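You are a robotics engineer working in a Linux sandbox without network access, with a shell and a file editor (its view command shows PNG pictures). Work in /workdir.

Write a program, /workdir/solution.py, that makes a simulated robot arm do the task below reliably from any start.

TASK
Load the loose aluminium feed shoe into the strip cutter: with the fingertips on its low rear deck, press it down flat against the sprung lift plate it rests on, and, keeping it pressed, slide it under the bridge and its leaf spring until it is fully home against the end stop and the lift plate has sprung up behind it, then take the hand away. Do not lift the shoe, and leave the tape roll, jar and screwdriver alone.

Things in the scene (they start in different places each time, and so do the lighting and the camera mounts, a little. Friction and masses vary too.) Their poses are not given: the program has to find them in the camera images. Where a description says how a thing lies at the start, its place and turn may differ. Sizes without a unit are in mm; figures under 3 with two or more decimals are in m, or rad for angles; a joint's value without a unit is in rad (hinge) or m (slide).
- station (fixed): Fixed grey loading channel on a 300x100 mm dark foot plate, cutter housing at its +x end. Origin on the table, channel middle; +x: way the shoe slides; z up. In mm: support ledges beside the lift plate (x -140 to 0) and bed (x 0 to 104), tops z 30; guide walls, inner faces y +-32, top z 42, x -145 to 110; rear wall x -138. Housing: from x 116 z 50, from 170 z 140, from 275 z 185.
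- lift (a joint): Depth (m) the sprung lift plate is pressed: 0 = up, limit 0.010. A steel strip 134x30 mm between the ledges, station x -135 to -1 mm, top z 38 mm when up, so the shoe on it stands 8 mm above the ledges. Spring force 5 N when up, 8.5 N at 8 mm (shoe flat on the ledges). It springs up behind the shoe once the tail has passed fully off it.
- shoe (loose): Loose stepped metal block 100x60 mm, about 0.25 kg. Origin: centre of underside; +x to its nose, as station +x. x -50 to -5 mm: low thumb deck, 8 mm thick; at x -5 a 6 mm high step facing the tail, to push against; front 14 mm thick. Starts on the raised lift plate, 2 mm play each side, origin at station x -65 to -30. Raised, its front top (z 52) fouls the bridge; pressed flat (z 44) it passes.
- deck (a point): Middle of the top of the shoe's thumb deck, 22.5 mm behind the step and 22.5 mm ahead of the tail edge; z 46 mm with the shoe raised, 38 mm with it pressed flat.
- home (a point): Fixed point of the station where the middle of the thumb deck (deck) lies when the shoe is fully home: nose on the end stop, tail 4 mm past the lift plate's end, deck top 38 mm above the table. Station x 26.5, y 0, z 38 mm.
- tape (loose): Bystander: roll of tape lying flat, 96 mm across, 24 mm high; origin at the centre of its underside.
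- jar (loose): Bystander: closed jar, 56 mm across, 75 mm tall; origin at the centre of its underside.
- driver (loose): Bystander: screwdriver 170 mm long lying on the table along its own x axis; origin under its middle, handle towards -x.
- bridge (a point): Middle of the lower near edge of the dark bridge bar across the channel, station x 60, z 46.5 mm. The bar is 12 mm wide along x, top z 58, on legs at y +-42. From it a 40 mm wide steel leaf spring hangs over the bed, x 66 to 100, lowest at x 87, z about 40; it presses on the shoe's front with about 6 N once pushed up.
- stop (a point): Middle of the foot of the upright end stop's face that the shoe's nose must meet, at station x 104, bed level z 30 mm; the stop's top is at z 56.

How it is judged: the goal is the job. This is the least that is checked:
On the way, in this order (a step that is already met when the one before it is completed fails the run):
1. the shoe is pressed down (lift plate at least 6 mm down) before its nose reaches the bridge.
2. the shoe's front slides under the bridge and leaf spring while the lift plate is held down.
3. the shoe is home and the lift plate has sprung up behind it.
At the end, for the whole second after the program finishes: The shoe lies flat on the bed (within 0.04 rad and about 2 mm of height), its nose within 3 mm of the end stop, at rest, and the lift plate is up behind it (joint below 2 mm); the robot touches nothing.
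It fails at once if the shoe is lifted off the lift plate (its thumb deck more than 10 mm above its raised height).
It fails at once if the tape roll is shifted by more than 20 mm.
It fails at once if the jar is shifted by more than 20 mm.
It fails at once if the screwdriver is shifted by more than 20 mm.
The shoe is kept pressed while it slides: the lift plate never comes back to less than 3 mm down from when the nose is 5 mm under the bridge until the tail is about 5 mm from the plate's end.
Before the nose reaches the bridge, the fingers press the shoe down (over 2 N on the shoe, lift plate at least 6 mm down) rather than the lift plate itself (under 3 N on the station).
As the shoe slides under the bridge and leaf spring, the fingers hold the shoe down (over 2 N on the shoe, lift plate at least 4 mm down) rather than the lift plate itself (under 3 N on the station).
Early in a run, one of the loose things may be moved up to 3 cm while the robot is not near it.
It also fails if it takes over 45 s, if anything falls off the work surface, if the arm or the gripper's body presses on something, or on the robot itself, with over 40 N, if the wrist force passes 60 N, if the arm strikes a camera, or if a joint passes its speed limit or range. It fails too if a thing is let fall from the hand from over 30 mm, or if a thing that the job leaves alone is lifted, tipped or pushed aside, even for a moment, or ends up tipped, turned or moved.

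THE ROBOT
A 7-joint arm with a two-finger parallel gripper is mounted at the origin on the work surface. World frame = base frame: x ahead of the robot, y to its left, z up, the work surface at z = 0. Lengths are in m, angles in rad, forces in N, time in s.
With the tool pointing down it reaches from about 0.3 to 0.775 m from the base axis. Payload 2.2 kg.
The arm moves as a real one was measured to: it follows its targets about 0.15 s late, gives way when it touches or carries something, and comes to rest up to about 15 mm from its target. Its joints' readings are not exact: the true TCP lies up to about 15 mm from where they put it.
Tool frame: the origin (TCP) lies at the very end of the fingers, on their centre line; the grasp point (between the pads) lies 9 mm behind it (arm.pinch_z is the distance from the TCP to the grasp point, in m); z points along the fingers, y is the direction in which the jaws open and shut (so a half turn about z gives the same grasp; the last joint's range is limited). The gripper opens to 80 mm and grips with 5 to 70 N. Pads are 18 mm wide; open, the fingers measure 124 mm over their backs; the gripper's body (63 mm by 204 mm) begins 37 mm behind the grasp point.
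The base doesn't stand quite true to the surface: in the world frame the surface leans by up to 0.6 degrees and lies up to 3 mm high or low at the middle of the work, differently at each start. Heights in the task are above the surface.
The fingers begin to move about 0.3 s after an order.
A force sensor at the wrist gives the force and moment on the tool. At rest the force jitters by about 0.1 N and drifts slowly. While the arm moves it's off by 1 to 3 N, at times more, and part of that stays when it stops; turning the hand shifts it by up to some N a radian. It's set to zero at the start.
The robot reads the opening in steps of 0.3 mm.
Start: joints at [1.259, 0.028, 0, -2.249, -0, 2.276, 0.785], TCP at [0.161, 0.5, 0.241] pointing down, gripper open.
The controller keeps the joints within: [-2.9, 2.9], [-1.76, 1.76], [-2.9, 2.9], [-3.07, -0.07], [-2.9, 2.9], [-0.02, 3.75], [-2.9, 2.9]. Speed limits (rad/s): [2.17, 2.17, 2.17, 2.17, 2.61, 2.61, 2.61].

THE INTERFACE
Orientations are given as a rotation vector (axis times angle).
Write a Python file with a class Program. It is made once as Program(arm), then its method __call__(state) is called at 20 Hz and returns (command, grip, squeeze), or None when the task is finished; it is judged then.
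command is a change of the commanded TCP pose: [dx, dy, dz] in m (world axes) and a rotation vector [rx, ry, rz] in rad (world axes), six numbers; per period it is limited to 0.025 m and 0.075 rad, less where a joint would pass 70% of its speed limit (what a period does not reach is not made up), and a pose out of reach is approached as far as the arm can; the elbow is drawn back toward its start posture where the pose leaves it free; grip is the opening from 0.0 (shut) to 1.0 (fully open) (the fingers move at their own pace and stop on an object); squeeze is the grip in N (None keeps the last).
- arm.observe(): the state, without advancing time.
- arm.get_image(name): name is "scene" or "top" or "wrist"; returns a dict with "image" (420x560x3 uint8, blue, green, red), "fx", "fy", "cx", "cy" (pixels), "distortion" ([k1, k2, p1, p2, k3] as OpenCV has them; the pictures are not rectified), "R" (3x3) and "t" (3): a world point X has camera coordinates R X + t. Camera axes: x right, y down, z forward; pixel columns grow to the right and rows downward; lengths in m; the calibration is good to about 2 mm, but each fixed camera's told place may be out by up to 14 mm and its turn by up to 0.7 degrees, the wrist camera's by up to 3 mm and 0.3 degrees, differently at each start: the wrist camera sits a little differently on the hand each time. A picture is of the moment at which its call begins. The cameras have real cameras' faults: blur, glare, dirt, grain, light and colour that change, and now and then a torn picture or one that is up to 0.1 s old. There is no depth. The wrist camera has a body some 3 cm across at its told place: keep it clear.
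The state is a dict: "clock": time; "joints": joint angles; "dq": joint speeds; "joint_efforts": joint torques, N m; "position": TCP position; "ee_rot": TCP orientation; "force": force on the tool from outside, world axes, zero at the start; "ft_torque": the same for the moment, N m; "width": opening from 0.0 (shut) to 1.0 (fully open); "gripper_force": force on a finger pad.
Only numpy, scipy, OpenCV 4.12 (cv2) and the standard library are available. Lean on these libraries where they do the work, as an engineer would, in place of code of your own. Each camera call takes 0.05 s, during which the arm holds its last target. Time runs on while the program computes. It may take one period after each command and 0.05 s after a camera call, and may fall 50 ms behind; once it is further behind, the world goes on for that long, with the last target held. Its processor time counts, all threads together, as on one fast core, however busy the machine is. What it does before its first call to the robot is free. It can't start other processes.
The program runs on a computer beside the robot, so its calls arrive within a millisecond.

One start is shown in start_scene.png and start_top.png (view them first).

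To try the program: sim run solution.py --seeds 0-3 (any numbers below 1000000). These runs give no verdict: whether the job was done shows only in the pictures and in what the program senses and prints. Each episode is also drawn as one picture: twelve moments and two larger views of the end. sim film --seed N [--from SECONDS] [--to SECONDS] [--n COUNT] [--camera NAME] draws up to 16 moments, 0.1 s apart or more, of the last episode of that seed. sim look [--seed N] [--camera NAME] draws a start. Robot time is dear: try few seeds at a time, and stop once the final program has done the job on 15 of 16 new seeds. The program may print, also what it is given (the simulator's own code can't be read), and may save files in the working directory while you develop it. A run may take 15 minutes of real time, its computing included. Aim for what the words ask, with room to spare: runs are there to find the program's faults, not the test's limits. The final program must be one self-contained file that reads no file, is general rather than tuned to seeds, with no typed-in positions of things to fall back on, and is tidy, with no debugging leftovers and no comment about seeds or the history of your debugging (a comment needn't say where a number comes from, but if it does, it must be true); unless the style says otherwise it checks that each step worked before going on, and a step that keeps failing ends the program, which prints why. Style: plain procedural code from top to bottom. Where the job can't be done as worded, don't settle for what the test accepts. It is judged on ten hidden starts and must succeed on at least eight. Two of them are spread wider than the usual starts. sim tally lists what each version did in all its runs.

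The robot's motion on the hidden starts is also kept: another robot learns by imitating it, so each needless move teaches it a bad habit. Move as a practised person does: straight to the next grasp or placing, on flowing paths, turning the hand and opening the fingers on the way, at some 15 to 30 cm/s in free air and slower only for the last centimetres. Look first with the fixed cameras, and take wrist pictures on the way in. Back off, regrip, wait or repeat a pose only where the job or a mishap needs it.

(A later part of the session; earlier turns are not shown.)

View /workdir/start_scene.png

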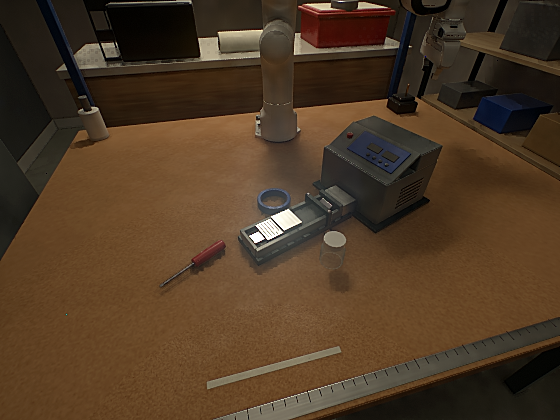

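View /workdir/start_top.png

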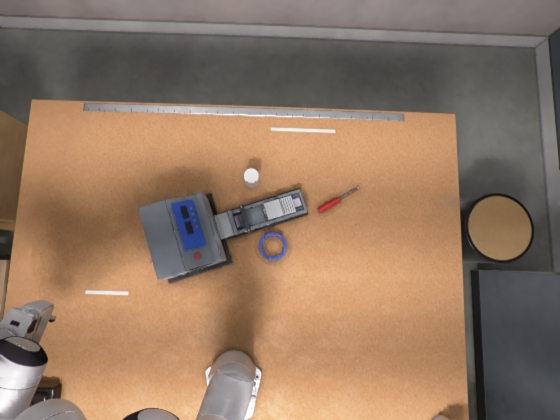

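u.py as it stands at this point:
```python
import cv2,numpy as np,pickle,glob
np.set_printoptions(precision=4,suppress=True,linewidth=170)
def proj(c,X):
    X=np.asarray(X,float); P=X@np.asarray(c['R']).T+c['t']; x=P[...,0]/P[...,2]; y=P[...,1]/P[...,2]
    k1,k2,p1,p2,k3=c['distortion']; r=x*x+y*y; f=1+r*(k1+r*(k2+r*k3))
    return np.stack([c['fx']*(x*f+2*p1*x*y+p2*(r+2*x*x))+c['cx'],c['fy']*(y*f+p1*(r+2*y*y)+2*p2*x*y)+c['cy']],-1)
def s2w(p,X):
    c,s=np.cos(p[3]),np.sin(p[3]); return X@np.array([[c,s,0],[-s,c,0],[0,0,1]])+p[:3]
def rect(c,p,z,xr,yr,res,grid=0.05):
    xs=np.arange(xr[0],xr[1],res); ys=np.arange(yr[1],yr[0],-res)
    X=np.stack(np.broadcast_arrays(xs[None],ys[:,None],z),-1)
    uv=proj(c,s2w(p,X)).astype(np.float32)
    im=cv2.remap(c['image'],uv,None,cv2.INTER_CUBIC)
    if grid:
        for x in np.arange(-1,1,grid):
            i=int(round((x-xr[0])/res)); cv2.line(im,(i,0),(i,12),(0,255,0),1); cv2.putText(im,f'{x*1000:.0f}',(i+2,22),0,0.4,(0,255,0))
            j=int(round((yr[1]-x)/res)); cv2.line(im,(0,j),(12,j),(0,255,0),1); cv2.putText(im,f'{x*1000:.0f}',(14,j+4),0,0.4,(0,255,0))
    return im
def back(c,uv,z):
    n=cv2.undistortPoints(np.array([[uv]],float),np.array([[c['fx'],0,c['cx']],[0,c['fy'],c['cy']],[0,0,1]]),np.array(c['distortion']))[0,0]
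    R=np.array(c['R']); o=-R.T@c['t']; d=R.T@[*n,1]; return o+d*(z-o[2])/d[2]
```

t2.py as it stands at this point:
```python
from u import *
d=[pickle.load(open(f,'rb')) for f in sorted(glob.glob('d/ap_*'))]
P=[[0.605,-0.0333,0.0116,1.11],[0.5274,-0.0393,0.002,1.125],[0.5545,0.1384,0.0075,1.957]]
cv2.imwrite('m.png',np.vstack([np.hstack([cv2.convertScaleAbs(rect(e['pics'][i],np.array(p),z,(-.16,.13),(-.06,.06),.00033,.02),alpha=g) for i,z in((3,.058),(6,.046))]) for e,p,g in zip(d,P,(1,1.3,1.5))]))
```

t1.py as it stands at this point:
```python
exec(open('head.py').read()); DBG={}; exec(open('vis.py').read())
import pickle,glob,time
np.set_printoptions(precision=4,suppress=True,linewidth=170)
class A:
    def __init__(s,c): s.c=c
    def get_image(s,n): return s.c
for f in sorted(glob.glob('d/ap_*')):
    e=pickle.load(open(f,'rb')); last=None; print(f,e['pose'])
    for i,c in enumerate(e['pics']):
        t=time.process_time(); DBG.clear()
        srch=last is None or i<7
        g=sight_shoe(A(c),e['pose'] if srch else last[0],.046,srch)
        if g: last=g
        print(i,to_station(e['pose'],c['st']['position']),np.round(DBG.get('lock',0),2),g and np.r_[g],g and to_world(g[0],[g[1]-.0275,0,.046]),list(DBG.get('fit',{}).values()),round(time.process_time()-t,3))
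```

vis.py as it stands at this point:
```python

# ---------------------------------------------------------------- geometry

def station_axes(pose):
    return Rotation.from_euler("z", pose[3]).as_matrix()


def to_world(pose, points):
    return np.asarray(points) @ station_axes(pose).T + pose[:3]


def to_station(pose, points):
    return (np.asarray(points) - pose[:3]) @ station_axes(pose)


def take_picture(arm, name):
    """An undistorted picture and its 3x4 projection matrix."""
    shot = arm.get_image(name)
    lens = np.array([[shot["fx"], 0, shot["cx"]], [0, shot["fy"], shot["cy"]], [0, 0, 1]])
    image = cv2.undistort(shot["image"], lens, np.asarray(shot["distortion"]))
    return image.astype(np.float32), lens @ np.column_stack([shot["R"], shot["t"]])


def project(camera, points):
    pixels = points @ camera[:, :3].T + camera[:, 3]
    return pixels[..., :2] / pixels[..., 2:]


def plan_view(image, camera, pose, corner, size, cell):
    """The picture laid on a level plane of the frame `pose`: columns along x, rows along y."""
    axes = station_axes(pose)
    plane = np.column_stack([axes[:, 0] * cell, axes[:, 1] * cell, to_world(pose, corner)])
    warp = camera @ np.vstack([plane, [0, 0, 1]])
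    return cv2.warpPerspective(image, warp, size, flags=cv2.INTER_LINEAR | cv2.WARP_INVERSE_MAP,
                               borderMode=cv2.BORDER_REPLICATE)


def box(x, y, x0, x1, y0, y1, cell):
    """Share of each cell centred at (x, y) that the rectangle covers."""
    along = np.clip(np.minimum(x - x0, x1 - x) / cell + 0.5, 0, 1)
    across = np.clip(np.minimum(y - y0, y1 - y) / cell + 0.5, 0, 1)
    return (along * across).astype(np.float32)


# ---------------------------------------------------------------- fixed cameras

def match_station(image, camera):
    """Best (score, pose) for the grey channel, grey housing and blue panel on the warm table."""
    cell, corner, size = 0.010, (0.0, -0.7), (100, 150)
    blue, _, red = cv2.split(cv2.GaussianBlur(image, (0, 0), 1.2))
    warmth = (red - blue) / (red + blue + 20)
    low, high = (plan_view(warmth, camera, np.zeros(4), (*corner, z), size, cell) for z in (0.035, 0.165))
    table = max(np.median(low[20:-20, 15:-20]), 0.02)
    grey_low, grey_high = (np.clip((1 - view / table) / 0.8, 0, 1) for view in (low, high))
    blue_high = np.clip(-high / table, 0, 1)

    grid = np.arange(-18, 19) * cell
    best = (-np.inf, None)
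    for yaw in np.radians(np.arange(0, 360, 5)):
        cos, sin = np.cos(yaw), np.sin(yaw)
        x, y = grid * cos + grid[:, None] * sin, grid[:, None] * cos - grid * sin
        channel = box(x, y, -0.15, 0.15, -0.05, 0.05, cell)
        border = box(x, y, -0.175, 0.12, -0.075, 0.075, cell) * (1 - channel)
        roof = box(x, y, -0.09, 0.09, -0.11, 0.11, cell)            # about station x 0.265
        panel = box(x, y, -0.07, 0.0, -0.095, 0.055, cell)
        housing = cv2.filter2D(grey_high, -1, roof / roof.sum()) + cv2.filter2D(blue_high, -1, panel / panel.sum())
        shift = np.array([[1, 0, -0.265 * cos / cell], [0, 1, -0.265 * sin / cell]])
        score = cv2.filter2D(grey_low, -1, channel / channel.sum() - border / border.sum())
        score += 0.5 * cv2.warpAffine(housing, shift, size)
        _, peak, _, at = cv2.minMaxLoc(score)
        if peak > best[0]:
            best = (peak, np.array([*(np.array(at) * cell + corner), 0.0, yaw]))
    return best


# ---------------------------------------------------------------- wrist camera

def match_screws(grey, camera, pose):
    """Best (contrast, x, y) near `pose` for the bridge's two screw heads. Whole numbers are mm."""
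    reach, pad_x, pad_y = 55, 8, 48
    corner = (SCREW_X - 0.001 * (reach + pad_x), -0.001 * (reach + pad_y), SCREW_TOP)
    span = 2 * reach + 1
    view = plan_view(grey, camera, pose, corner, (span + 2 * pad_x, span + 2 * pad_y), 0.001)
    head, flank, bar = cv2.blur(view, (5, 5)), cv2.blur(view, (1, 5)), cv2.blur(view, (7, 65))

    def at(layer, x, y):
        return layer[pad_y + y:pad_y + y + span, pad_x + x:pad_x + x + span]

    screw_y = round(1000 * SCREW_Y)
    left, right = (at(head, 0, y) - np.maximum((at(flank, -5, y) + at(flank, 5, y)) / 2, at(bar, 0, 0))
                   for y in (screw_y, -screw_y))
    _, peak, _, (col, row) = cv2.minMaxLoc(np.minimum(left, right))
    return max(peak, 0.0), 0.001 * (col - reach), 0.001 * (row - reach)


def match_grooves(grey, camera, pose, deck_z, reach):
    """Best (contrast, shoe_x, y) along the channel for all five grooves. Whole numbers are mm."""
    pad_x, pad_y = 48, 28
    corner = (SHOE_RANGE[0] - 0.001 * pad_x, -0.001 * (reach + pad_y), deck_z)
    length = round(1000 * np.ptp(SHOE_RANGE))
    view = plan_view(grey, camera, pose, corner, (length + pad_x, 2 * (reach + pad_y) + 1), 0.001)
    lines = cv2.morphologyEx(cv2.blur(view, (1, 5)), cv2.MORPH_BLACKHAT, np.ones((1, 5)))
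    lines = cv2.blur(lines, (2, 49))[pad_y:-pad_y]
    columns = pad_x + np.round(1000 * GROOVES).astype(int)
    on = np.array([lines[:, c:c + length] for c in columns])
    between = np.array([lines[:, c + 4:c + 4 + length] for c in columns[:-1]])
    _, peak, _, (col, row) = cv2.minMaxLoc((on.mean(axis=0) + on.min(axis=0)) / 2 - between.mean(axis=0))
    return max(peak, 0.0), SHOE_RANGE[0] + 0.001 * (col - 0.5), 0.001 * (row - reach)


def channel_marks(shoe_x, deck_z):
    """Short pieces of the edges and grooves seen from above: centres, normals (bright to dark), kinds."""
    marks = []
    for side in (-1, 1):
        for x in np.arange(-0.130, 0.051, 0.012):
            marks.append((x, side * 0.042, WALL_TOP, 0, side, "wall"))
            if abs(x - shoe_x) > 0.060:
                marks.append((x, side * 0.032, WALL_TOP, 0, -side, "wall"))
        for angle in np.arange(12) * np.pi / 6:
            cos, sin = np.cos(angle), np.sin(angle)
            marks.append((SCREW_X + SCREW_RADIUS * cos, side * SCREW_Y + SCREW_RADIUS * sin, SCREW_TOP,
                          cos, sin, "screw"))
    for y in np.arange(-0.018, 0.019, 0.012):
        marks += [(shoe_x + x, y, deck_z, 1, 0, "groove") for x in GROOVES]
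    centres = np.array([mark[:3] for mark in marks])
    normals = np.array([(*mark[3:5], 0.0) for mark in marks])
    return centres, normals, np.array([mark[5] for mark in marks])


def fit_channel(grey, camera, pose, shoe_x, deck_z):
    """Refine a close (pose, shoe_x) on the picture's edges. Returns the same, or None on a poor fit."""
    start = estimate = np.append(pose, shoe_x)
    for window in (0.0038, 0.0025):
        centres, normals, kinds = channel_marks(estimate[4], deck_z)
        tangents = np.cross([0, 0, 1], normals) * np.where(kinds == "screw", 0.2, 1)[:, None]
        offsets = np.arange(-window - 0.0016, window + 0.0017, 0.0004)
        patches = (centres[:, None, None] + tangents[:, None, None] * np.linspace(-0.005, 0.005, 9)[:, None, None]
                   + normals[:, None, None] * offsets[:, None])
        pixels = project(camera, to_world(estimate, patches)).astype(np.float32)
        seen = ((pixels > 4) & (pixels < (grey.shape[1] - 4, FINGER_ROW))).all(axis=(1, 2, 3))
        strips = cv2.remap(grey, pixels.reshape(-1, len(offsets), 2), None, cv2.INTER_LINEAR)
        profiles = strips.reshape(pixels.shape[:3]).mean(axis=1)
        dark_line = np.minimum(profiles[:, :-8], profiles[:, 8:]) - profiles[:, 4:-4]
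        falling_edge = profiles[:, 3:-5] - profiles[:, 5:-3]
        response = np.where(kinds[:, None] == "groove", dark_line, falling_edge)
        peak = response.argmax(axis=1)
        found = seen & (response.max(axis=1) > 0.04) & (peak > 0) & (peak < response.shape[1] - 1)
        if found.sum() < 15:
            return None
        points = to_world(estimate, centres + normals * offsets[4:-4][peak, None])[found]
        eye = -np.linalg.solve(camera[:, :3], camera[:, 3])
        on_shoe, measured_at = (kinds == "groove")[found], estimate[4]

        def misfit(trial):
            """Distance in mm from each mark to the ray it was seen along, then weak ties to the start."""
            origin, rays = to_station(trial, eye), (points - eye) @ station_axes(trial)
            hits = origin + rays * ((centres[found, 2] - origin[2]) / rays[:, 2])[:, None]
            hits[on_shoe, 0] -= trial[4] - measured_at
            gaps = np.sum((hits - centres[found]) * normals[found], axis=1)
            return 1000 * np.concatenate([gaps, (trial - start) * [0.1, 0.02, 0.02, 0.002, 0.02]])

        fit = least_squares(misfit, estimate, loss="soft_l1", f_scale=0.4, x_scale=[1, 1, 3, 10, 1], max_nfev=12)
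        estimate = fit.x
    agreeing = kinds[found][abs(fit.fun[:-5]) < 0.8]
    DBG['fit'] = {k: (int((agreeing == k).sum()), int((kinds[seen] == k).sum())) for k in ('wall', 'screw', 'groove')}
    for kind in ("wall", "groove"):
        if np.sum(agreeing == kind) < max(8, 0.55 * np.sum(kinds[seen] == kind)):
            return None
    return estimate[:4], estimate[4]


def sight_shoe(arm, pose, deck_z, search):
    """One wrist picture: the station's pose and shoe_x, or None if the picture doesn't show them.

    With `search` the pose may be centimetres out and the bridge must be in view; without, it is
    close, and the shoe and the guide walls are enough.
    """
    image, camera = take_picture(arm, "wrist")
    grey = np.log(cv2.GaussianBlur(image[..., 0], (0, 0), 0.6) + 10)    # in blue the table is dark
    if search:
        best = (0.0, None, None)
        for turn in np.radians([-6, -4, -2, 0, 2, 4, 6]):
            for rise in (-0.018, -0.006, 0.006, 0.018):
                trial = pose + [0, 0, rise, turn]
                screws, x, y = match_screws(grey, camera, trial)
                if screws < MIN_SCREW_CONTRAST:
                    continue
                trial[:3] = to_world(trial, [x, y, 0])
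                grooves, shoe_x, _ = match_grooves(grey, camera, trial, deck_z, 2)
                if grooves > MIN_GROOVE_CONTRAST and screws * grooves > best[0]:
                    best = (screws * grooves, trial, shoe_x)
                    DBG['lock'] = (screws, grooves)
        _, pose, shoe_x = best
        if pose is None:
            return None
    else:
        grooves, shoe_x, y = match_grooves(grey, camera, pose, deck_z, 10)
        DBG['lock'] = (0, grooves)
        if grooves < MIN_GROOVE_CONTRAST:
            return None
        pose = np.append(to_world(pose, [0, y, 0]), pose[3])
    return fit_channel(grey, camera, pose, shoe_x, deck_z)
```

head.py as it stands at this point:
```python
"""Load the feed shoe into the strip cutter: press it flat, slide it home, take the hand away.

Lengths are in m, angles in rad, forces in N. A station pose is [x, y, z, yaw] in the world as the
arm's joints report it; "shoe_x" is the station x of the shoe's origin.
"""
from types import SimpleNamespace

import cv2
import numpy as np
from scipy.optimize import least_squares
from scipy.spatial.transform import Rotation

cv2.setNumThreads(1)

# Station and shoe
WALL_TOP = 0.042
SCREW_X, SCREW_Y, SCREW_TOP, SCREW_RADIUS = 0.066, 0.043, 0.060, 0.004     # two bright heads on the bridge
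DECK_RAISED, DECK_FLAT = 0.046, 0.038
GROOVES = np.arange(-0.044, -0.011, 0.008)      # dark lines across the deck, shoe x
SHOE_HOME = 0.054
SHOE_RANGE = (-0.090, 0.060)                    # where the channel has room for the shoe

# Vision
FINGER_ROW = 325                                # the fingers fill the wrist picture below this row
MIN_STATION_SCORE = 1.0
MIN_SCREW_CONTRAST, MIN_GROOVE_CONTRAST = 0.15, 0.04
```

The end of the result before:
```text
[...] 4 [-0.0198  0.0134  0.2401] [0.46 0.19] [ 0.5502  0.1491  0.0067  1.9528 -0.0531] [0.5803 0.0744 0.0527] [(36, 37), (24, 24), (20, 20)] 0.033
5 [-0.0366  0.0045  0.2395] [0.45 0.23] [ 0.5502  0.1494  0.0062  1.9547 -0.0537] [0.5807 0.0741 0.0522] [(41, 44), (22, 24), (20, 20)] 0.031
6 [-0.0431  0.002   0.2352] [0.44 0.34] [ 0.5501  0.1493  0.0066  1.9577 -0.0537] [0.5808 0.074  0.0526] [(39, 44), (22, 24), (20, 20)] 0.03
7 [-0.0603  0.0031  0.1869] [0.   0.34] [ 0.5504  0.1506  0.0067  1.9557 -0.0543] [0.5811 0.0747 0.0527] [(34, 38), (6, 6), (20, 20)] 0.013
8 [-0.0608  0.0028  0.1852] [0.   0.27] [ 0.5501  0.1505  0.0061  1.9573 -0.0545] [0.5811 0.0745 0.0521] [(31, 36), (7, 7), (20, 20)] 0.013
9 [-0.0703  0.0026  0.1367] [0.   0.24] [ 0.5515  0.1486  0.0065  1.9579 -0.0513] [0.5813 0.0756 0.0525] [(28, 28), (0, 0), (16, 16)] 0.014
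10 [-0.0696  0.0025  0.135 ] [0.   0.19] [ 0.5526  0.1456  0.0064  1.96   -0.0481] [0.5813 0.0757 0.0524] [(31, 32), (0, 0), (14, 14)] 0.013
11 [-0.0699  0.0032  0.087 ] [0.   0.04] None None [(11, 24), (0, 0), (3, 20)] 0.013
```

```bash
cd /workdir; cat > t2.py <<'E'
from u import *
d=[pickle.load(open(f,'rb')) for f in sorted(glob.glob('d/ap_*'))]
p=np.array([0.5276,-0.0383,0.0022,1.1295])
cv2.imwrite('m.png',np.vstack([cv2.convertScaleAbs(rect(d[1]['pics'][i],p,.042,(-.16,.1),(-.06,.06),.00022,.01),alpha=1.3) for i in (8,10,11)]))
E
python3 t2.py
```

View /workdir/m.png

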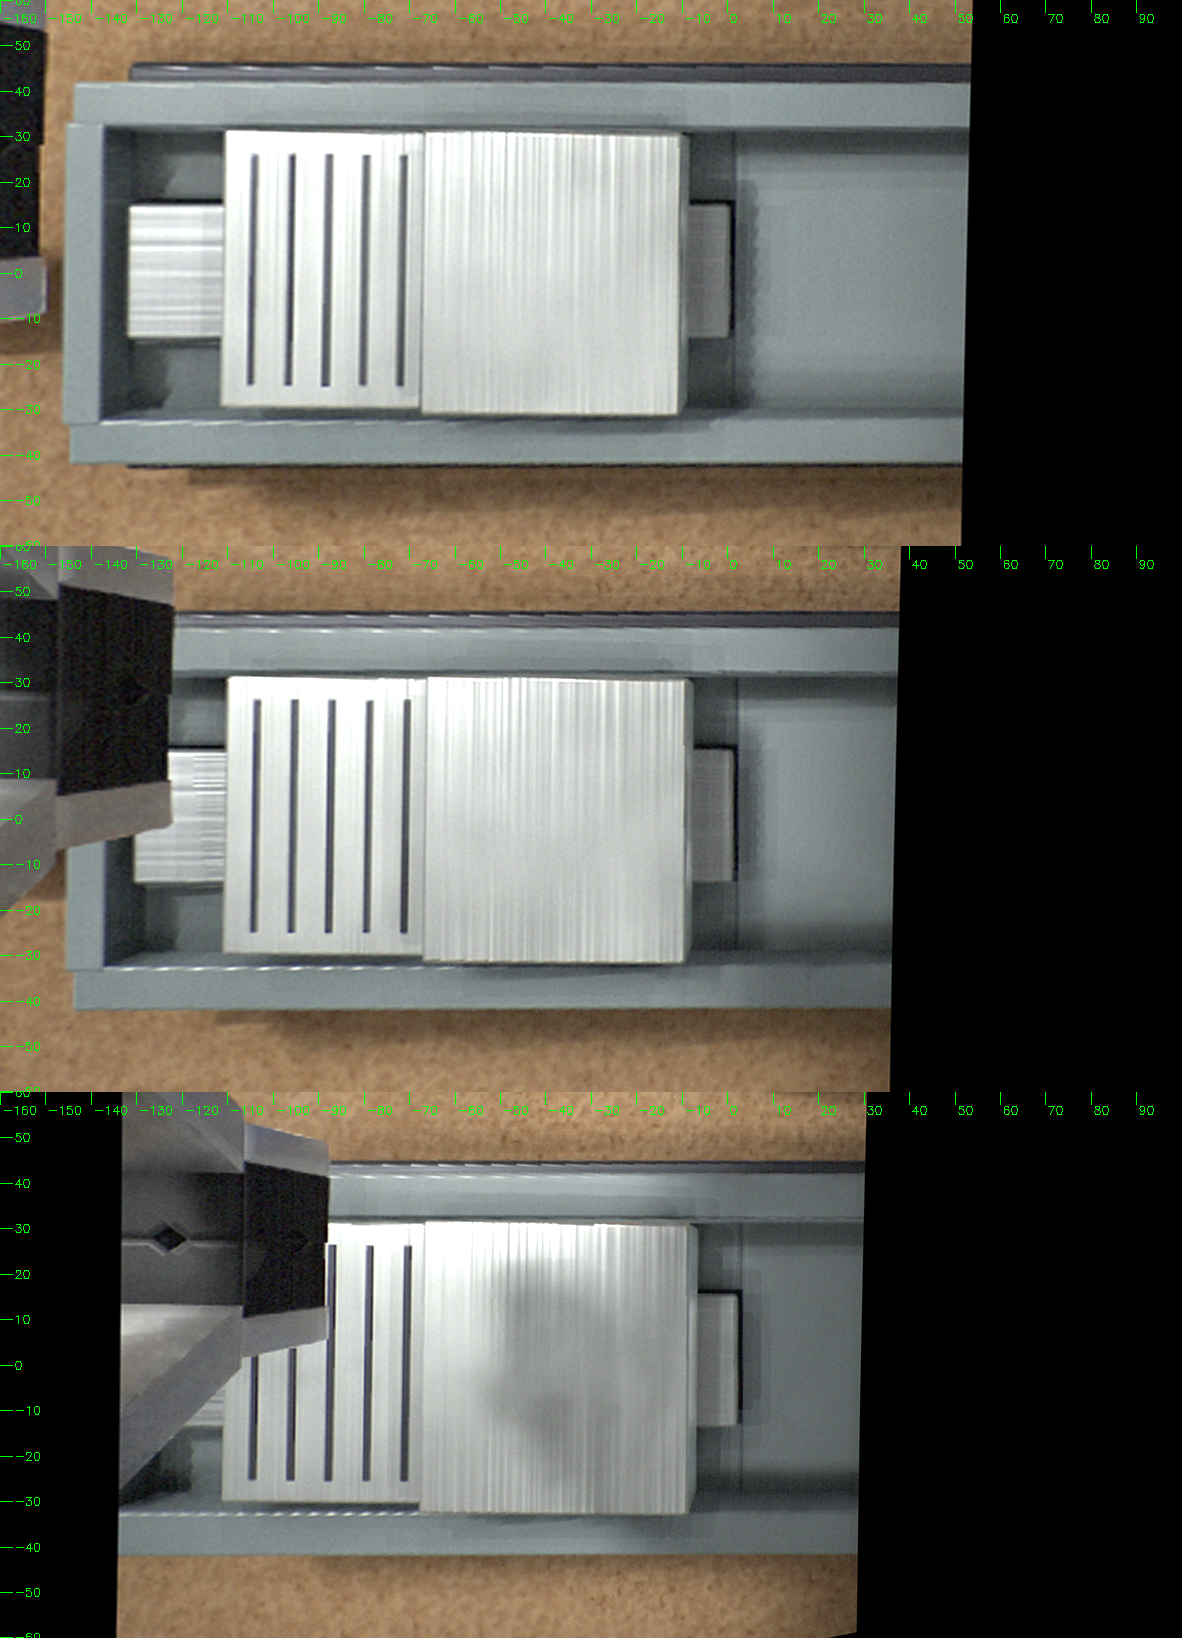

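```bash
cd /workdir; python3 - <<'E'
s=open('vis.py').read()
i=s.index('def channel_marks'); j=s.index('def sight_shoe')
s=s[:i]+'''def channel_marks(shoe_x, deck_z):
    """Short pieces of the walls' outer edges, screw rims and grooves: centres, normals and kinds."""
    marks = []
    for side in (-1, 1):
        marks += [(x, side * WALL_OUTSIDE, WALL_TOP, 0, side, "wall") for x in np.arange(-0.130, 0.051, 0.010)]
        for angle in np.arange(12) * np.pi / 6:
            cos, sin = np.cos(angle), np.sin(angle)
            marks.append((SCREW_X + SCREW_RADIUS * cos, side * SCREW_Y + SCREW_RADIUS * sin, SCREW_TOP,
                          cos, sin, "screw"))
    for y in np.arange(-0.018, 0.019, 0.012):
        marks += [(shoe_x + x, y, deck_z, 1, 0, "groove") for x in GROOVES]
    centres = np.array([mark[:3] for mark in marks])
    normals = np.array([(*mark[3:5], 0.0) for mark in marks])
    return centres, normals, np.array([mark[5] for mark in marks])


def fit_channel(grey, tone, camera, pose, shoe_x, deck_z):
    """Refine a close pose and shoe_x on the picture's edges. Returns both, or None on a poor fit."""
    layers = cv2.merge([grey, tone])
    eye = -np.linalg.solve(camera[:, :3], camera[:, 3])
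    for window in (0.0038, 0.0025):
        centres, normals, kinds = channel_marks(shoe_x, deck_z)
        tangents = np.cross([0, 0, 1], normals) * np.where(kinds == "screw", 0.2, 1)[:, None]
        along, across = np.linspace(-0.005, 0.005, 9), np.arange(-window - 0.0016, window + 0.0017, 0.0004)
        patches = (centres[:, None, None] + tangents[:, None, None] * along[:, None, None]
                   + normals[:, None, None] * across[:, None])
        pixels = project(camera, to_world(pose, patches)).astype(np.float32)
        seen = ((pixels > 4) & (pixels < (grey.shape[1] - 4, FINGER_ROW))).all(axis=(1, 2, 3))
        strips = cv2.remap(layers, pixels.reshape(-1, len(across), 2), None, cv2.INTER_LINEAR)
        strips = strips.reshape(pixels.shape).mean(axis=1)
        profiles = np.where(kinds[:, None] == "wall", strips[..., 1], strips[..., 0])
        dark_line = np.minimum(profiles[:, :-8], profiles[:, 8:]) - profiles[:, 4:-4]
        falling_edge = profiles[:, 3:-5] - profiles[:, 5:-3]
        response = np.where(kinds[:, None] == "groove", dark_line, falling_edge)
        peak = response.argmax(axis=1)
        found = seen & (response.max(axis=1) > 0.03) & (peak > 0) & (peak < response.shape[1] - 1)
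        if found.sum() < 15:
            return None
        origin = to_station(pose, eye)
        rays = (centres + normals * across[4:-4][peak, None] - origin)[found]
        bridge_seen = np.sum(kinds[found] == "screw") >= 12
        ties = np.array([0.01 if bridge_seen else 3.0, 0.01, 0.03, 0.002, 0.01])

        def misfit(change):
            """Gaps in mm between the marks and the rays they were seen along, then ties to no change."""
            start, heading = to_station(change, origin), rays @ station_axes(change)
            hits = start + heading * ((centres[found, 2] - start[2]) / heading[:, 2])[:, None]
            hits[kinds[found] == "groove", 0] -= change[4]
            return 1000 * np.append(np.sum((hits - centres[found]) * normals[found], axis=1), change * ties)

        fit = least_squares(misfit, np.zeros(5), loss="soft_l1", f_scale=0.4, x_scale=[1, 1, 3, 10, 1], max_nfev=15)
        pose, shoe_x = np.append(to_world(pose, fit.x[:3]), pose[3] + fit.x[3]), shoe_x + fit.x[4]
    agreeing = kinds[found][abs(fit.fun[:-5]) < 0.8]
    DBG['fit'] = {k: (int((agreeing == k).sum()), int((kinds[seen] == k).sum())) for k in ('wall', 'screw', 'groove')}
    for kind in ("wall", "groove"):
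        if np.sum(agreeing == kind) < max(8, 0.65 * np.sum(kinds[seen] == kind)):
            return None
    return pose, shoe_x


'''+s[j:]
s=s.replace('''    grey = np.log(cv2.GaussianBlur(image[..., 0], (0, 0), 0.6) + 10)    # in blue the table is dark
''','''    blue, green, red = cv2.split(np.log(cv2.GaussianBlur(image, (0, 0), 0.6) + 10))
    grey = (blue + green + red) / 3
    tone = 1.5 * blue - 0.5 * red       # low on both the warm table and the dark foot plate
''').replace("return fit_channel(grey, camera","return fit_channel(grey, tone, camera")
open('vis.py','w').write(s)
h=open('head.py').read().replace('WALL_TOP = 0.042','WALL_TOP, WALL_OUTSIDE = 0.042, 0.042').replace('= 0.15, 0.04','= 0.22, 0.04')
open('head.py','w').write(h)
E
python3 t1.py
```

```text
d/ap_1799217509358596010.pkl [ 0.616 -0.02   0.     1.117]
0 [0.0595 0.2266 0.2442] 0 None None [] 0.024
1 [0.031  0.1674 0.2435] [0.26 0.06] None None [] 0.024
2 [0.0072 0.1137 0.2425] [0.59 0.26] [ 0.6051 -0.0333  0.0115  1.1069 -0.0349] [ 0.5772 -0.0891  0.0575] [(30, 30), (20, 24), (20, 20)] 0.035
3 [-0.0136  0.0666  0.2416] [0.59 0.2 ] [ 0.6047 -0.0329  0.0138  1.1085 -0.034 ] [ 0.5773 -0.0879  0.0598] [(28, 34), (17, 24), (20, 20)] 0.035
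4 [-0.0305  0.0311  0.241 ] [0.56 0.19] [ 0.606  -0.0334  0.011   1.1101 -0.0355] [ 0.5779 -0.0899  0.057 ] [(37, 37), (22, 24), (20, 20)] 0.033
5 [-0.04    0.0084  0.24  ] [0.54 0.22] [ 0.6061 -0.0332  0.0106  1.1139 -0.0361] [ 0.5781 -0.0903  0.0566] [(38, 38), (24, 24), (20, 20)] 0.032
6 [-0.0441  0.0002  0.2349] [0.53 0.25] [ 0.6059 -0.0334  0.0102  1.1163 -0.0361] [ 0.578  -0.0906  0.0562] [(38, 38), (23, 24), (20, 20)] 0.033
7 [-0.0613  0.0009  0.1868] [0.  0.3] [ 0.6063 -0.0337  0.0103  1.117  -0.0354] [ 0.5788 -0.0902  0.0563] [(35, 36), (0, 0), (20, 20)] 0.019
8 [-0.0614  0.0013  0.1842] [0.   0.33] [ 0.6062 -0.0336  0.0105  1.1179 -0.0353] [ 0.5787 -0.0901  0.0565] [(34, 36), (0, 0), (20, 20)] 0.021
9 [-0.071   0.0016  0.1366] [0.   0.41] [ 0.6066 -0.0338  0.0101  1.1172 -0.0346] [ 0.5794 -0.0896  0.0561] [(28, 28), (0, 0), (20, 20)] 0.019
10 [-0.0702  0.002   0.1346] [0.   0.39] [ 0.6065 -0.0338  0.01    1.1205 -0.0346] [ 0.5795 -0.0897  0.056 ] [(26, 26), (0, 0), (20, 20)] 0.02
11 [-0.0706  0.0026  0.0869] [0.   0.23] [ 0.6068 -0.0339  0.0101  1.1169 -0.0338] [ 0.5799 -0.089   0.0561] [(19, 19), (0, 0), (12, 12)] 0.018
d/ap_1799217509545707459.pkl [ 0.512 -0.02   0.     1.117]
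0 [0.0806 0.1905 0.2388] [0.22 0.11] None None [(7, 7), (12, 12), (0, 0)] 0.034
1 [0.0457 0.1442 0.243 ] [0.26 0.05] None None [] 0.023
2 [0.0155 0.0992 0.2431] [0.66 0.24] [ 0.5262 -0.0381  0.0051  1.1192 -0.0571] [ 0.4893 -0.1142  0.0511] [(30, 30), (22, 24), (12, 12)] 0.035
3 [-0.009   0.0609  0.2427] [0.69 0.29] None None [(22, 34), (15, 24), (20, 20)] 0.036
4 [-0.0273  0.031   0.2422] [0.7  0.31] [ 0.5273 -0.0388  0.0036  1.1231 -0.0578] [ 0.4904 -0.1157  0.0496] [(38, 38), (24, 24), (20, 20)] 0.037
5 [-0.0396  0.0106  0.2411] [0.68 0.31] [ 0.5278 -0.0387  0.0018  1.1257 -0.0589] [ 0.4906 -0.1167  0.0478] [(38, 38), (24, 24), (20, 20)] 0.034
6 [-0.0446  0.0036  0.2365] [0.68 0.31] [ 0.5276 -0.0387  0.0015  1.1295 -0.0591] [ 0.4906 -0.117   0.0475] [(38, 38), (21, 23), (20, 20)] 0.037
7 [-0.0618  0.0017  0.1882] [0.   0.37] [ 0.5276 -0.0387  0.0019  1.1292 -0.058 ] [ 0.4911 -0.116   0.0479] [(26, 36), (0, 0), (20, 20)] 0.021
8 [-0.0626  0.0019  0.1861] [0.   0.35] [ 0.5261 -0.038   0.0088  1.1213 -0.0548] [ 0.4903 -0.1121  0.0548] [(25, 36), (0, 0), (20, 20)] 0.024
9 [-0.0716  0.0024  0.1374] [0.   0.43] [ 0.5263 -0.0381  0.0067  1.1193 -0.0545] [ 0.4905 -0.1119  0.0527] [(20, 28), (0, 0), (20, 20)] 0.018
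10 [-0.0713  0.0023  0.1358] [0.   0.48] None None [(17, 29), (0, 0), (20, 20)] 0.016
11 [-0.0715  0.0032  0.0877] [0.  0.3] [ 0.5263 -0.0381  0.0047  1.1226 -0.0545] [ 0.4907 -0.1119  0.0507] [(17, 20), (0, 0), (8, 8)] 0.019
d/ap_1799217510522695250.pkl [0.536  0.172  0.     1.9548]
0 [0.1266 0.0846 0.2414] [0.39 0.05] None None [(6, 10), (21, 24), (0, 0)] 0.054
1 [0.0809 0.0641 0.2422] [0.46 0.14] None None [(15, 16), (17, 24), (0, 0)] 0.05
2 [0.041  0.0444 0.2412] [0.49 0.16] None None [(23, 23), (20, 24), (0, 0)] 0.054
3 [0.007  0.0272 0.2408] [0.5  0.16] [ 0.55    0.1492  0.0068  1.9518 -0.0531] [0.5799 0.0744 0.0528] [(29, 29), (23, 24), (14, 14)] 0.055
4 [-0.0198  0.0134  0.2401] [0.49 0.2 ] [ 0.5502  0.1492  0.0063  1.9528 -0.0534] [0.5804 0.0741 0.0523] [(34, 34), (24, 24), (20, 20)] 0.054
5 [-0.0366  0.0045  0.2395] [0.48 0.26] [ 0.5502  0.1495  0.0058  1.9548 -0.0541] [0.5808 0.0738 0.0518] [(38, 38), (24, 24), (20, 20)] 0.055
6 [-0.0431  0.002   0.2352] [0.47 0.37] [ 0.5501  0.1494  0.0062  1.9571 -0.0541] [0.5809 0.0738 0.0522] [(38, 38), (24, 24), (20, 20)] 0.057
7 [-0.0603  0.0031  0.1869] [0.   0.41] [ 0.5505  0.1501  0.0072  1.954  -0.0537] [0.5809 0.0748 0.0532] [(29, 34), (9, 9), (20, 20)] 0.027
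8 [-0.0608  0.0028  0.1852] [0.   0.37] [ 0.5503  0.1501  0.0064  1.9565 -0.0541] [0.581  0.0745 0.0524] [(31, 34), (5, 7), (20, 20)] 0.028
9 [-0.0703  0.0026  0.1367] [0.   0.32] [ 0.5508  0.1503  0.0067  1.9596 -0.0531] [0.5813 0.0757 0.0527] [(26, 28), (0, 0), (16, 16)] 0.027
10 [-0.0696  0.0025  0.135 ] [0.   0.19] [ 0.5507  0.1502  0.0064  1.9612 -0.0532] [0.5814 0.0756 0.0524] [(28, 28), (0, 0), (12, 12)] 0.031
11 [-0.0699  0.0032  0.087 ] [0.   0.05] None None [(10, 22), (0, 0), (3, 20)] 0.028
```

```bash
cd /workdir; python3 - <<'E'
s=open('vis.py').read()
s=s.replace('''        peak = response.argmax(axis=1)
''','''        crest = (response > 0.35 * response.max(axis=1, keepdims=True)) & (response >= np.roll(response, -1, axis=1))
        peak = np.where(kinds == "wall", crest.argmax(axis=1), response.argmax(axis=1))  # not the foot plate beyond
''')
open('vis.py','w').write(s)
E
python3 t1.py | cut -c1-200
cat > mot.py <<'E'

# ---------------------------------------------------------------- motion
# Each step of the job is a generator that yields one command per period.

class StepFailed(Exception):
    pass


def new_hand(arm, state):
    """The commanded target and what is known of how the arm follows it."""
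    position = np.array(state["position"])
    return SimpleNamespace(arm=arm, state=state, target=position, velocity=np.zeros(3), sag=np.zeros(3),
                           times=[state["clock"]], trail=[position], dt=PERIOD, grip=1.0, force_zero=np.zeros(3))


def command(hand, velocity, yaw, turn_speed=0.5):
    """One period at `velocity`, turning the hand to point straight down with its x axis along `yaw`."""
    wanted = Rotation.from_euler("xz", [np.pi, yaw])
    turn = limit(2.0 * (wanted * Rotation.from_rotvec(hand.state["ee_rot"]).inv()).as_rotvec(), turn_speed)
    step = limit(velocity * hand.dt, 0.025)
    hand.velocity, hand.target = velocity, hand.target + step
    hand.times.append(hand.arm.observe()["clock"])
    hand.trail.append(hand.target)
    yield np.append(step, limit(turn * hand.dt, 0.07)), hand.grip, GRIP_FORCE

    hand.dt = PERIOD
    lagging = [np.interp(hand.state["clock"] - ARM_LAG, hand.times, axis) for axis in np.transpose(hand.trail)]
    hand.sag += 0.2 * (hand.state["position"] - lagging - hand.sag)


def limit(vector, length):
    return vector * min(1.0, length / max(np.linalg.norm(vector), 1e-9))


def steer(hand, heading, speed, yaw, turn_speed=0.5):
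    """One period toward `heading` at `speed`, changing velocity gently so that corners are rounded."""
    wanted = limit(heading / PERIOD, speed)
    yield from command(hand, hand.velocity + limit(wanted - hand.velocity, ACCELERATION * hand.dt), yaw, turn_speed)


def braking_speed(distance, end_speed, top_speed):
    return min(top_speed, np.sqrt(end_speed ** 2 + 2 * BRAKING * max(distance, 0.0)))


def contact_force(hand, pose):
    """Force of the fingers on the shoe along the station's axes: (forward, sideways, down)."""
    return (hand.force_zero - hand.state["force"]) @ station_axes(pose) * [1, 1, -1]


# ---------------------------------------------------------------- the job

def find_station(arm):
    for name in ("top", "scene", "top", "scene"):
        score, pose = match_station(*take_picture(arm, name))
        print('coarse', score, pose)
        if score > MIN_STATION_SCORE:
            return pose
    raise StepFailed("the fixed cameras don't show the station")


def travel_to_station(hand, pose):
    """Cross to above the channel, staying higher than the housing."""
    goal = to_world(pose, LOOKOUT)
    while (distance := np.linalg.norm(goal - hand.target)) > 0.03:
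        turn_speed = 0.1 + 2.0 * np.linalg.norm(hand.velocity)
        yield from steer(hand, goal - hand.target, braking_speed(distance - 0.03, 0.15, TRAVEL_SPEED), pose[3], turn_speed)


def deck_point(pose, shoe_x, z=DECK_RAISED):
    return to_world(pose, [shoe_x + PRESS_X, 0, z])


def approach_deck(hand, pose):
    """Come down to just above the deck, shutting the fingers and correcting the aim by wrist pictures."""
    sightings, shoe_x, next_picture = [], -0.045, 0
    while True:
        height = hand.state["position"][2] - pose[2] - DECK_RAISED
        if hand.state["clock"] >= next_picture and height > 0.06:
            next_picture = hand.state["clock"] + 0.24
            hand.dt = 2 * PERIOD
            DBG.clear()
            sighting = sight_shoe(hand.arm, pose, DECK_RAISED, search=not sightings)
            print(round(hand.state['clock'], 2), to_station(pose, hand.state['position']), sighting and np.r_[sighting], sighting and deck_point(*sighting), DBG)
            if sighting:
                sightings.append(sighting)
                pose, shoe_x = consensus(sightings)
                hand.grip = 0.0
        goal = deck_point(pose, shoe_x, DECK_RAISED + HOVER) - hand.sag
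        gap = goal - hand.target
        if gap[2] > -0.002:
            return pose, shoe_x
        aim = gap + [0, 0, min(np.linalg.norm(gap[:2]), -0.5 * gap[2])]
        yield from steer(hand, aim, braking_speed(np.linalg.norm(gap), TOUCH_SPEED, APPROACH_SPEED), pose[3])


def consensus(sightings):
    """Of the last three sightings the one nearest the others: a stale or torn picture is outvoted."""
    recent = sightings[:-4:-1]
    decks = np.array([deck_point(*sighting) for sighting in recent])
    return recent[np.linalg.norm(decks[:, None] - decks, axis=2).sum(axis=1).argmin()]


def press_velocity(force):
    return -np.clip(FORCE_GAIN * (PRESS_FORCE - force[2]), -TOUCH_SPEED, TOUCH_SPEED)


def press_shoe(hand, pose, shoe_x):
    axes, spot = station_axes(pose), deck_point(pose, shoe_x)
    t0 = hand.state['clock']
    while True:
        force = contact_force(hand, pose)
        off = (spot - hand.state["position"]) @ axes
        if force[2] > 0.8 * PRESS_FORCE or hand.state['clock'] > t0 + 5:
            return
        velocity = np.append(1.5 * off[:2], press_velocity(force))
        yield from command(hand, axes @ velocity, pose[3])


def slide_shoe(hand, pose):
    axes = station_axes(pose)
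    t0 = hand.state['clock']; n = 0
    while hand.state['clock'] < t0 + 8 and n < 10:
        force = contact_force(hand, pose)
        at = to_station(pose, hand.state["position"])
        speed = min(np.clip(1.5 * (SHOE_HOME + PRESS_X - at[0]), 0.02, SLIDE_SPEED), 0.004 * (30 - force[0]), (hand.velocity @ axes)[0] + 0.01)
        n += force[0] > 26
        yield from command(hand, axes @ [speed, -1.0 * at[1], press_velocity(force)], pose[3])


def withdraw(hand, pose):
    axes = station_axes(pose)
    for _ in range(40):
        force = contact_force(hand, pose)
        if force[0] < 6:
            break
        yield from command(hand, axes @ [-0.002 * force[0], 0, 0.0], pose[3])
    goal = to_world(pose, [0.02, 0, 0.14])
    while (distance := np.linalg.norm(goal - hand.target)) > 0.002:
        yield from steer(hand, goal - hand.target, braking_speed(distance, 0.0, APPROACH_SPEED), pose[3])
    for _ in range(2):
        DBG.clear()
        print(sight_shoe(hand.arm, pose, DECK_FLAT, False), DBG)
        for _ in range(3):
            yield from command(hand, np.zeros(3), pose[3])


def load_shoe(hand):
    try:
        pose = find_station(hand.arm)
        yield from travel_to_station(hand, pose)
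        pose, shoe_x = yield from approach_deck(hand, pose)
        DBG2['pose'] = pose; DBG2['shoe'] = shoe_x; DBG2['t'] = [hand.state['clock']]
        yield from press_shoe(hand, pose, shoe_x)
        DBG2['t'].append(hand.state['clock'])
        yield from slide_shoe(hand, pose)
        DBG2['t'].append(hand.state['clock'])
        yield from withdraw(hand, pose)
    except StepFailed as reason:
        print(f"Stopped: {reason}.")


class Program:
    def __init__(self, arm):
        self.arm = arm
        self.hand = self.steps = None

    def __call__(self, state):
        if self.steps is None:
            self.hand = new_hand(self.arm, state)
            self.steps = load_shoe(self.hand)
        self.hand.state = state
        return next(self.steps, None)
E
cat >> head.py <<'E'

# Motion
PERIOD, ARM_LAG = 0.05, 0.17
LOOKOUT = (0.0, 0.0, 0.235)                     # station point from which bridge and deck are both in view
PRESS_X = -0.022                                # shoe x for the fingertips: 8 mm clear of the step
HOVER = 0.015
TRAVEL_SPEED, APPROACH_SPEED, TOUCH_SPEED, SLIDE_SPEED = 0.28, 0.16, 0.035, 0.06
ACCELERATION, BRAKING = 0.6, 0.2
GRIP_FORCE, PRESS_FORCE = 30.0, 16.0
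FORCE_GAIN = 0.0015                             # m/s per N of force error
E
cat > tail.py <<'E'

import pickle, time
DBG={}; DBG2={}
np.set_printoptions(precision=4,suppress=True,linewidth=200)
_P=Program
class _Arm:
    def __init__(s,a): s.a=a; s.pics=[]
    def observe(s): return s.a.observe()
    def get_image(s,n):
        st=s.a.observe(); c=s.a.get_image(n); s.pics.append(dict(c,st=st,name=n)); return c
class Program(_P):
    def __init__(s,arm): s.w=_Arm(arm); s.log=[]; _P.__init__(s,s.w)
    def __call__(s,st):
        r=_P.__call__(s,st); s.log.append((st,s.hand.target.copy(),s.hand.sag.copy(),r))
        if r is None:
            n=f'/workdir/d/r_{time.time_ns()}.pkl'; print(n)
            pickle.dump(dict(log=s.log,pics=s.w.pics,**DBG2),open(n,'wb'))
        return r
E
cat head.py vis.py mot.py tail.py > dev.py; sim run dev.py --seeds 0,11
cat > show.py <<'E'
from u import *
import sys
from scipy.spatial.transform import Rotation as R
f=sys.argv[1] if len(sys.argv)>1 and '/' in sys.argv[1] else sorted(glob.glob('d/r_*'))[int(sys.argv[1])]
e=pickle.load(open(f,'rb')); p=e['pose']; A=R.from_euler('z',p[3]).as_matrix(); print(f,p,e['shoe'],e['t'])
t0=float(sys.argv[2]); k=int(sys.argv[3])
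np.set_printoptions(precision=1,formatter={'float':lambda x:f'{x:6.1f}'})
for st,tg,sag,r in e['log'][::k]:
    if st['clock']<t0: continue
    x=(st['position']-p[:3])@A*1000; t=(tg-p[:3])@A*1000
    print(f"{st['clock']:5.2f} w{st['width']:.1f}",x,t-x,-st['force']@A*[1,1,-1],np.degrees((R.from_rotvec(st['ee_rot'])*R.from_euler('xz',[np.pi,p[3]]).inv()).as_rotvec()@A))
E
```

```text
d/ap_1799217509358596010.pkl [ 0.616 -0.02   0.     1.117]
0 [0.0595 0.2266 0.2442] 0 None None [] 0.021
1 [0.031  0.1674 0.2435] [0.26 0.06] None None [] 0.024
2 [0.0072 0.1137 0.2425] [0.59 0.26] [ 0.6051 -0.0333  0.0115  1.1069 -0.0349] [ 0.5772 -0.0891  0.0575] [(30, 30), (20, 24), (20, 20)] 0.036
3 [-0.0136  0.0666  0.2416] [0.59 0.2 ] [ 0.6047 -0.0329  0.0138  1.1085 -0.034 ] [ 0.5773 -0.0879  0.0598] [(28, 34), (17, 24), (20, 20)] 0.033
4 [-0.0305  0.0311  0.241 ] [0.56 0.19] [ 0.606  -0.0334  0.011   1.1101 -0.0355] [ 0.5779 -0.0899  0.057 ] [(37, 37), (22, 24), (20, 20)] 0.032
5 [-0.04    0.0084  0.24  ] [0.54 0.22] [ 0.6061 -0.0332  0.0106  1.1139 -0.0361] [ 0.5781 -0.0903  0.0566] [(38, 38), (24, 24), (20, 20)] 0.031
6 [-0.0441  0.0002  0.2349] [0.53 0.25] [ 0.6059 -0.0334  0.0102  1.1163 -0.0361] [ 0.578  -0.0906  0.0562] [(38, 38), (23, 24), (20, 20)] 0.032
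7 [-0.0613  0.0009  0.1868] [0.  0.3] [ 0.6064 -0.0337  0.0103  1.1166 -0.0354] [ 0.5787 -0.0902  0.0563] [(36, 36), (0, 0), (20, 20)] 0.017
8 [-0.0614  0.0013  0.1842] [0.   0.33] [ 0.6063 -0.0337  0.0101  1.1167 -0.0355] [ 0.5787 -0.0903  0.0561] [(36, 36), (0, 0), (20, 20)] 0.018
9 [-0.071   0.0016  0.1366] [0.   0.41] [ 0.6065 -0.0338  0.0101  1.1197 -0.0345] [ 0.5795 -0.0896  0.0561] [(28, 28), (0, 0), (20, 20)] 0.017
10 [-0.0702  0.002   0.1346] [0.   0.39] [ 0.6065 -0.0338  0.01    1.1204 -0.0347] [ 0.5794 -0.0897  0.056 ] [(26, 26), (0, 0), (20, 20)] 0.018
11 [-0.0706  0.0026  0.0869] [0.   0.22] [ 0.6068 -0.0339  0.0102  1.1165 -0.0338] [ 0.5799 -0.089   0.0562] [(19, 19), (0, 0), (12, 12)] 0.018
d/ap_1799217509545707459.pkl [ 0.512 -0.02   0.     1.117]
0 [0.0806 0.1905 0.2388] [0.22 0.11] None None [(7, 7), (12, 12), (0, 0)] 0.054
1 [0.0457 0.1442 0.243 ] [0.26 0.05] None None [] 0.04
2 [0.0155 0.0992 0.2431] [0.66 0.24] [ 0.5262 -0.0381  0.0051  1.1192 -0.0571] [ 0.4893 -0.1142  0.0511] [(30, 30), (22, 24), (12, 12)] 0.053
3 [-0.009   0.0609  0.2427] [0.69 0.29] [ 0.5272 -0.0388  0.0033  1.1221 -0.058 ] [ 0.4901 -0.1158  0.0493] [(36, 36), (24, 24), (20, 20)] 0.06
4 [-0.0273  0.031   0.2422] [0.7  0.31] [ 0.5273 -0.0388  0.0036  1.1231 -0.0578] [ 0.4904 -0.1157  0.0496] [(38, 38), (24, 24), (20, 20)] 0.059
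5 [-0.0396  0.0106  0.2411] [0.68 0.31] [ 0.5278 -0.0387  0.002   1.1251 -0.0588] [ 0.4906 -0.1166  0.048 ] [(38, 38), (24, 24), (20, 20)] 0.063
6 [-0.0446  0.0036  0.2365] [0.68 0.31] [ 0.5277 -0.0388  0.0014  1.1295 -0.0591] [ 0.4906 -0.1171  0.0474] [(38, 38), (22, 23), (20, 20)] 0.06
7 [-0.0618  0.0017  0.1882] [0.   0.37] [ 0.5276 -0.0387  0.0018  1.129  -0.0581] [ 0.491  -0.1161  0.0478] [(36, 36), (0, 0), (20, 20)] 0.03
8 [-0.0626  0.0019  0.1861] [0.   0.34] [ 0.5275 -0.0387  0.0018  1.1295 -0.058 ] [ 0.4909 -0.116   0.0478] [(36, 36), (0, 0), (20, 20)] 0.035
9 [-0.0716  0.0024  0.1374] [0.   0.43] [ 0.5274 -0.0387  0.0017  1.1297 -0.0571] [ 0.4913 -0.1152  0.0477] [(29, 29), (0, 0), (20, 20)] 0.032
10 [-0.0713  0.0023  0.1358] [0.   0.44] [ 0.5274 -0.0386  0.0016  1.1302 -0.0572] [ 0.4912 -0.1152  0.0476] [(29, 29), (0, 0), (20, 20)] 0.03
11 [-0.0715  0.0032  0.0877] [0.   0.34] [ 0.5273 -0.0386  0.0021  1.1259 -0.0561] [ 0.4913 -0.114   0.0481] [(19, 21), (0, 0), (8, 8)] 0.036
d/ap_1799217510522695250.pkl [0.536  0.172  0.     1.9548]
0 [0.1266 0.0846 0.2414] [0.39 0.05] None None [(6, 10), (21, 24), (0, 0)] 0.049
1 [0.0809 0.0641 0.2422] [0.46 0.14] None None [(15, 16), (17, 24), (0, 0)] 0.043
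2 [0.041  0.0444 0.2412] [0.49 0.16] None None [(23, 23), (20, 24), (0, 0)] 0.043
3 [0.007  0.0272 0.2408] [0.5  0.16] [ 0.55    0.1492  0.0068  1.9518 -0.0531] [0.5799 0.0744 0.0528] [(29, 29), (23, 24), (14, 14)] 0.045
4 [-0.0198  0.0134  0.2401] [0.49 0.2 ] [ 0.5502  0.1492  0.0063  1.9528 -0.0534] [0.5804 0.0741 0.0523] [(34, 34), (24, 24), (20, 20)] 0.042
5 [-0.0366  0.0045  0.2395] [0.48 0.26] [ 0.5502  0.1495  0.0058  1.9548 -0.0541] [0.5808 0.0738 0.0518] [(38, 38), (24, 24), (20, 20)] 0.043
6 [-0.0431  0.002   0.2352] [0.47 0.37] [ 0.5501  0.1494  0.0062  1.9567 -0.0542] [0.5808 0.0738 0.0522] [(38, 38), (24, 24), (20, 20)] 0.043
7 [-0.0603  0.0031  0.1869] [0.  0.4] [ 0.5506  0.1503  0.0067  1.9553 -0.054 ] [0.5811 0.0747 0.0527] [(34, 34), (9, 10), (20, 20)] 0.021
8 [-0.0608  0.0028  0.1852] [0.   0.31] [ 0.5504  0.1502  0.0064  1.9545 -0.0541] [0.581  0.0745 0.0524] [(34, 34), (7, 7), (20, 20)] 0.021
9 [-0.0703  0.0026  0.1367] [0.   0.32] [ 0.5509  0.1504  0.0066  1.9568 -0.0532] [0.5813 0.0756 0.0526] [(28, 28), (0, 0), (16, 16)] 0.02
10 [-0.0696  0.0025  0.135 ] [0.  0.2] [ 0.5508  0.1503  0.0065  1.9595 -0.0533] [0.5814 0.0756 0.0525] [(28, 28), (0, 0), (12, 12)] 0.023
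11 [-0.0699  0.0032  0.087 ] [0.   0.05] None None [] 0.021
seed 0: ran (15.37 s, 0.17 s of it while the program computed)
  peaks (forces smoothed over 0.04 s; joint_speed as a share of its limit): {'wrist_N': 34.11, 'joint_speed': 0.25}
  printed:
    coarse 1.4998068809509277 [ 0.61   -0.03    0.      1.1345]
    2.97 [0.0144 0.0461 0.2374] [ 0.6054 -0.0331  0.0127  1.1086 -0.0348] [ 0.58   -0.084   0.0587] {'lock': (0.5349388122558594, 0.17321081459522247), 'fit': {'wall': (30, 30), 'screw': (20, 24), 'groove': (20, 20)}}
    3.22 [0.0041 0.0122 0.2195] [ 0.6058 -0.0336  0.0108  1.1121 -0.0359] [ 0.5801 -0.0855  0.0568] {'lock': (0, 0.1850779503583908), 'fit': {'wall': (32, 32), 'screw': (24, 24), 'groove': (20, 20)}}
    3.47 [-0.0154  0.0028  0.1946] [ 0.606  -0.0335  0.0104  1.1182 -0.036 ] [ 0.5807 -0.0857  0.0564] {'lock': (0, 0.30175989866256714), 'fit': {'wall': (34, 34), 'screw': (24, 24), 'groove': (20, 20)}}
    3.72 [-0.03   -0.0002  0.1572] [ 0.6069 -0.0326  0.0074  1.1186 -0.0373] [ 0.581  -0.086   0.0534] {'lock': (0, 0.27333512902259827), 'fit': {'wall': (29, 32), 'screw': (14, 14), 'groove': (20, 20)}}
    3.97 [-0.0439  0.0003  0.12  ] [ 0.6064 -0.0337  0.0105  1.1189 -0.0343] [ 0.5818 -0.0843  0.0565] {'lock': (0, 0.34247544407844543), 'fit': {'wall': (26, 26), 'screw': (0, 0), 'groove': (20, 20)}}
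    (array([ 0.6069, -0.0326,  0.0108,  1.1197]), np.float64(0.05463597101893631)) {'lock': (0, 0.30870285630226135), 'fit': {'wall': (16, 16), 'screw': (24, 24), 'groove': (20, 20)}}
    (array([ 0.6068, -0.0328,  0.0109,  1.1186]), np.float64(0.054753600510710196)) {'lock': (0, 0.2964494228363037), 'fit': {'wall': (16, 16), 'screw': (24, 24), 'groove': (20, 20)}}
    /workdir/d/r_1799218058145221836.pkl
seed 11: ran (15.15 s, 0.15 s of it while the program computed)
  peaks (forces smoothed over 0.04 s; joint_speed as a share of its limit): {'wrist_N': 34.08, 'joint_speed': 0.25}
  printed:
    coarse 1.4993973970413208 [ 0.51   -0.03    0.      1.1345]
    2.75 [0.0206 0.0435 0.2379] [ 0.5266 -0.0375  0.0059  1.1217 -0.0567] [ 0.4924 -0.1083  0.0519] {'lock': (0.704439640045166, 0.27847108244895935), 'fit': {'wall': (30, 30), 'screw': (18, 24), 'groove': (16, 16)}}
    3.0 [0.001  0.0317 0.2263] [ 0.5274 -0.0383  0.0026  1.1257 -0.0582] [ 0.4928 -0.1107  0.0486] {'lock': (0, 0.3022293150424957), 'fit': {'wall': (34, 34), 'screw': (24, 24), 'groove': (20, 20)}}
    3.25 [-0.0254  0.0223  0.2049] [ 0.5276 -0.0383  0.0014  1.1298 -0.0588] [ 0.4931 -0.1114  0.0474] {'lock': (0, 0.3385595381259918), 'fit': {'wall': (36, 36), 'screw': (23, 24), 'groove': (20, 20)}}
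    3.5 [-0.0454  0.0121  0.173 ] [ 0.5274 -0.0383  0.0029  1.1223 -0.0573] [ 0.493  -0.1098  0.0489] {'lock': (0, 0.46245065331459045), 'fit': {'wall': (30, 36), 'screw': (0, 0), 'groove': (20, 20)}}
    3.75 [-0.0608  0.0061  0.1362] [ 0.5273 -0.0383  0.0028  1.1246 -0.0565] [ 0.4935 -0.1091  0.0488] {'lock': (0, 0.47205179929733276), 'fit': {'wall': (30, 30), 'screw': (0, 0), 'groove': (20, 20)}}
    (array([ 0.5278, -0.0368,  0.0013,  1.1309]), np.float64(0.046694129025404645)) {'lock': (0, 0.46550053358078003), 'fit': {'wall': (16, 16), 'screw': (24, 24), 'groove': (20, 20)}}
    (array([ 0.5279, -0.0369,  0.0015,  1.1321]), np.float64(0.04656859229053437)) {'lock': (0, 0.48332878947257996), 'fit': {'wall': (16, 16), 'screw': (24, 24), 'groove': (20, 20)}}
    /workdir/d/r_1799218056084009853.pkl
seed 0 drawn, picture: /workdir/pics/film_7_0.png
seed 11 drawn, picture: /workdir/pics/film_7_11.png
2 run
```

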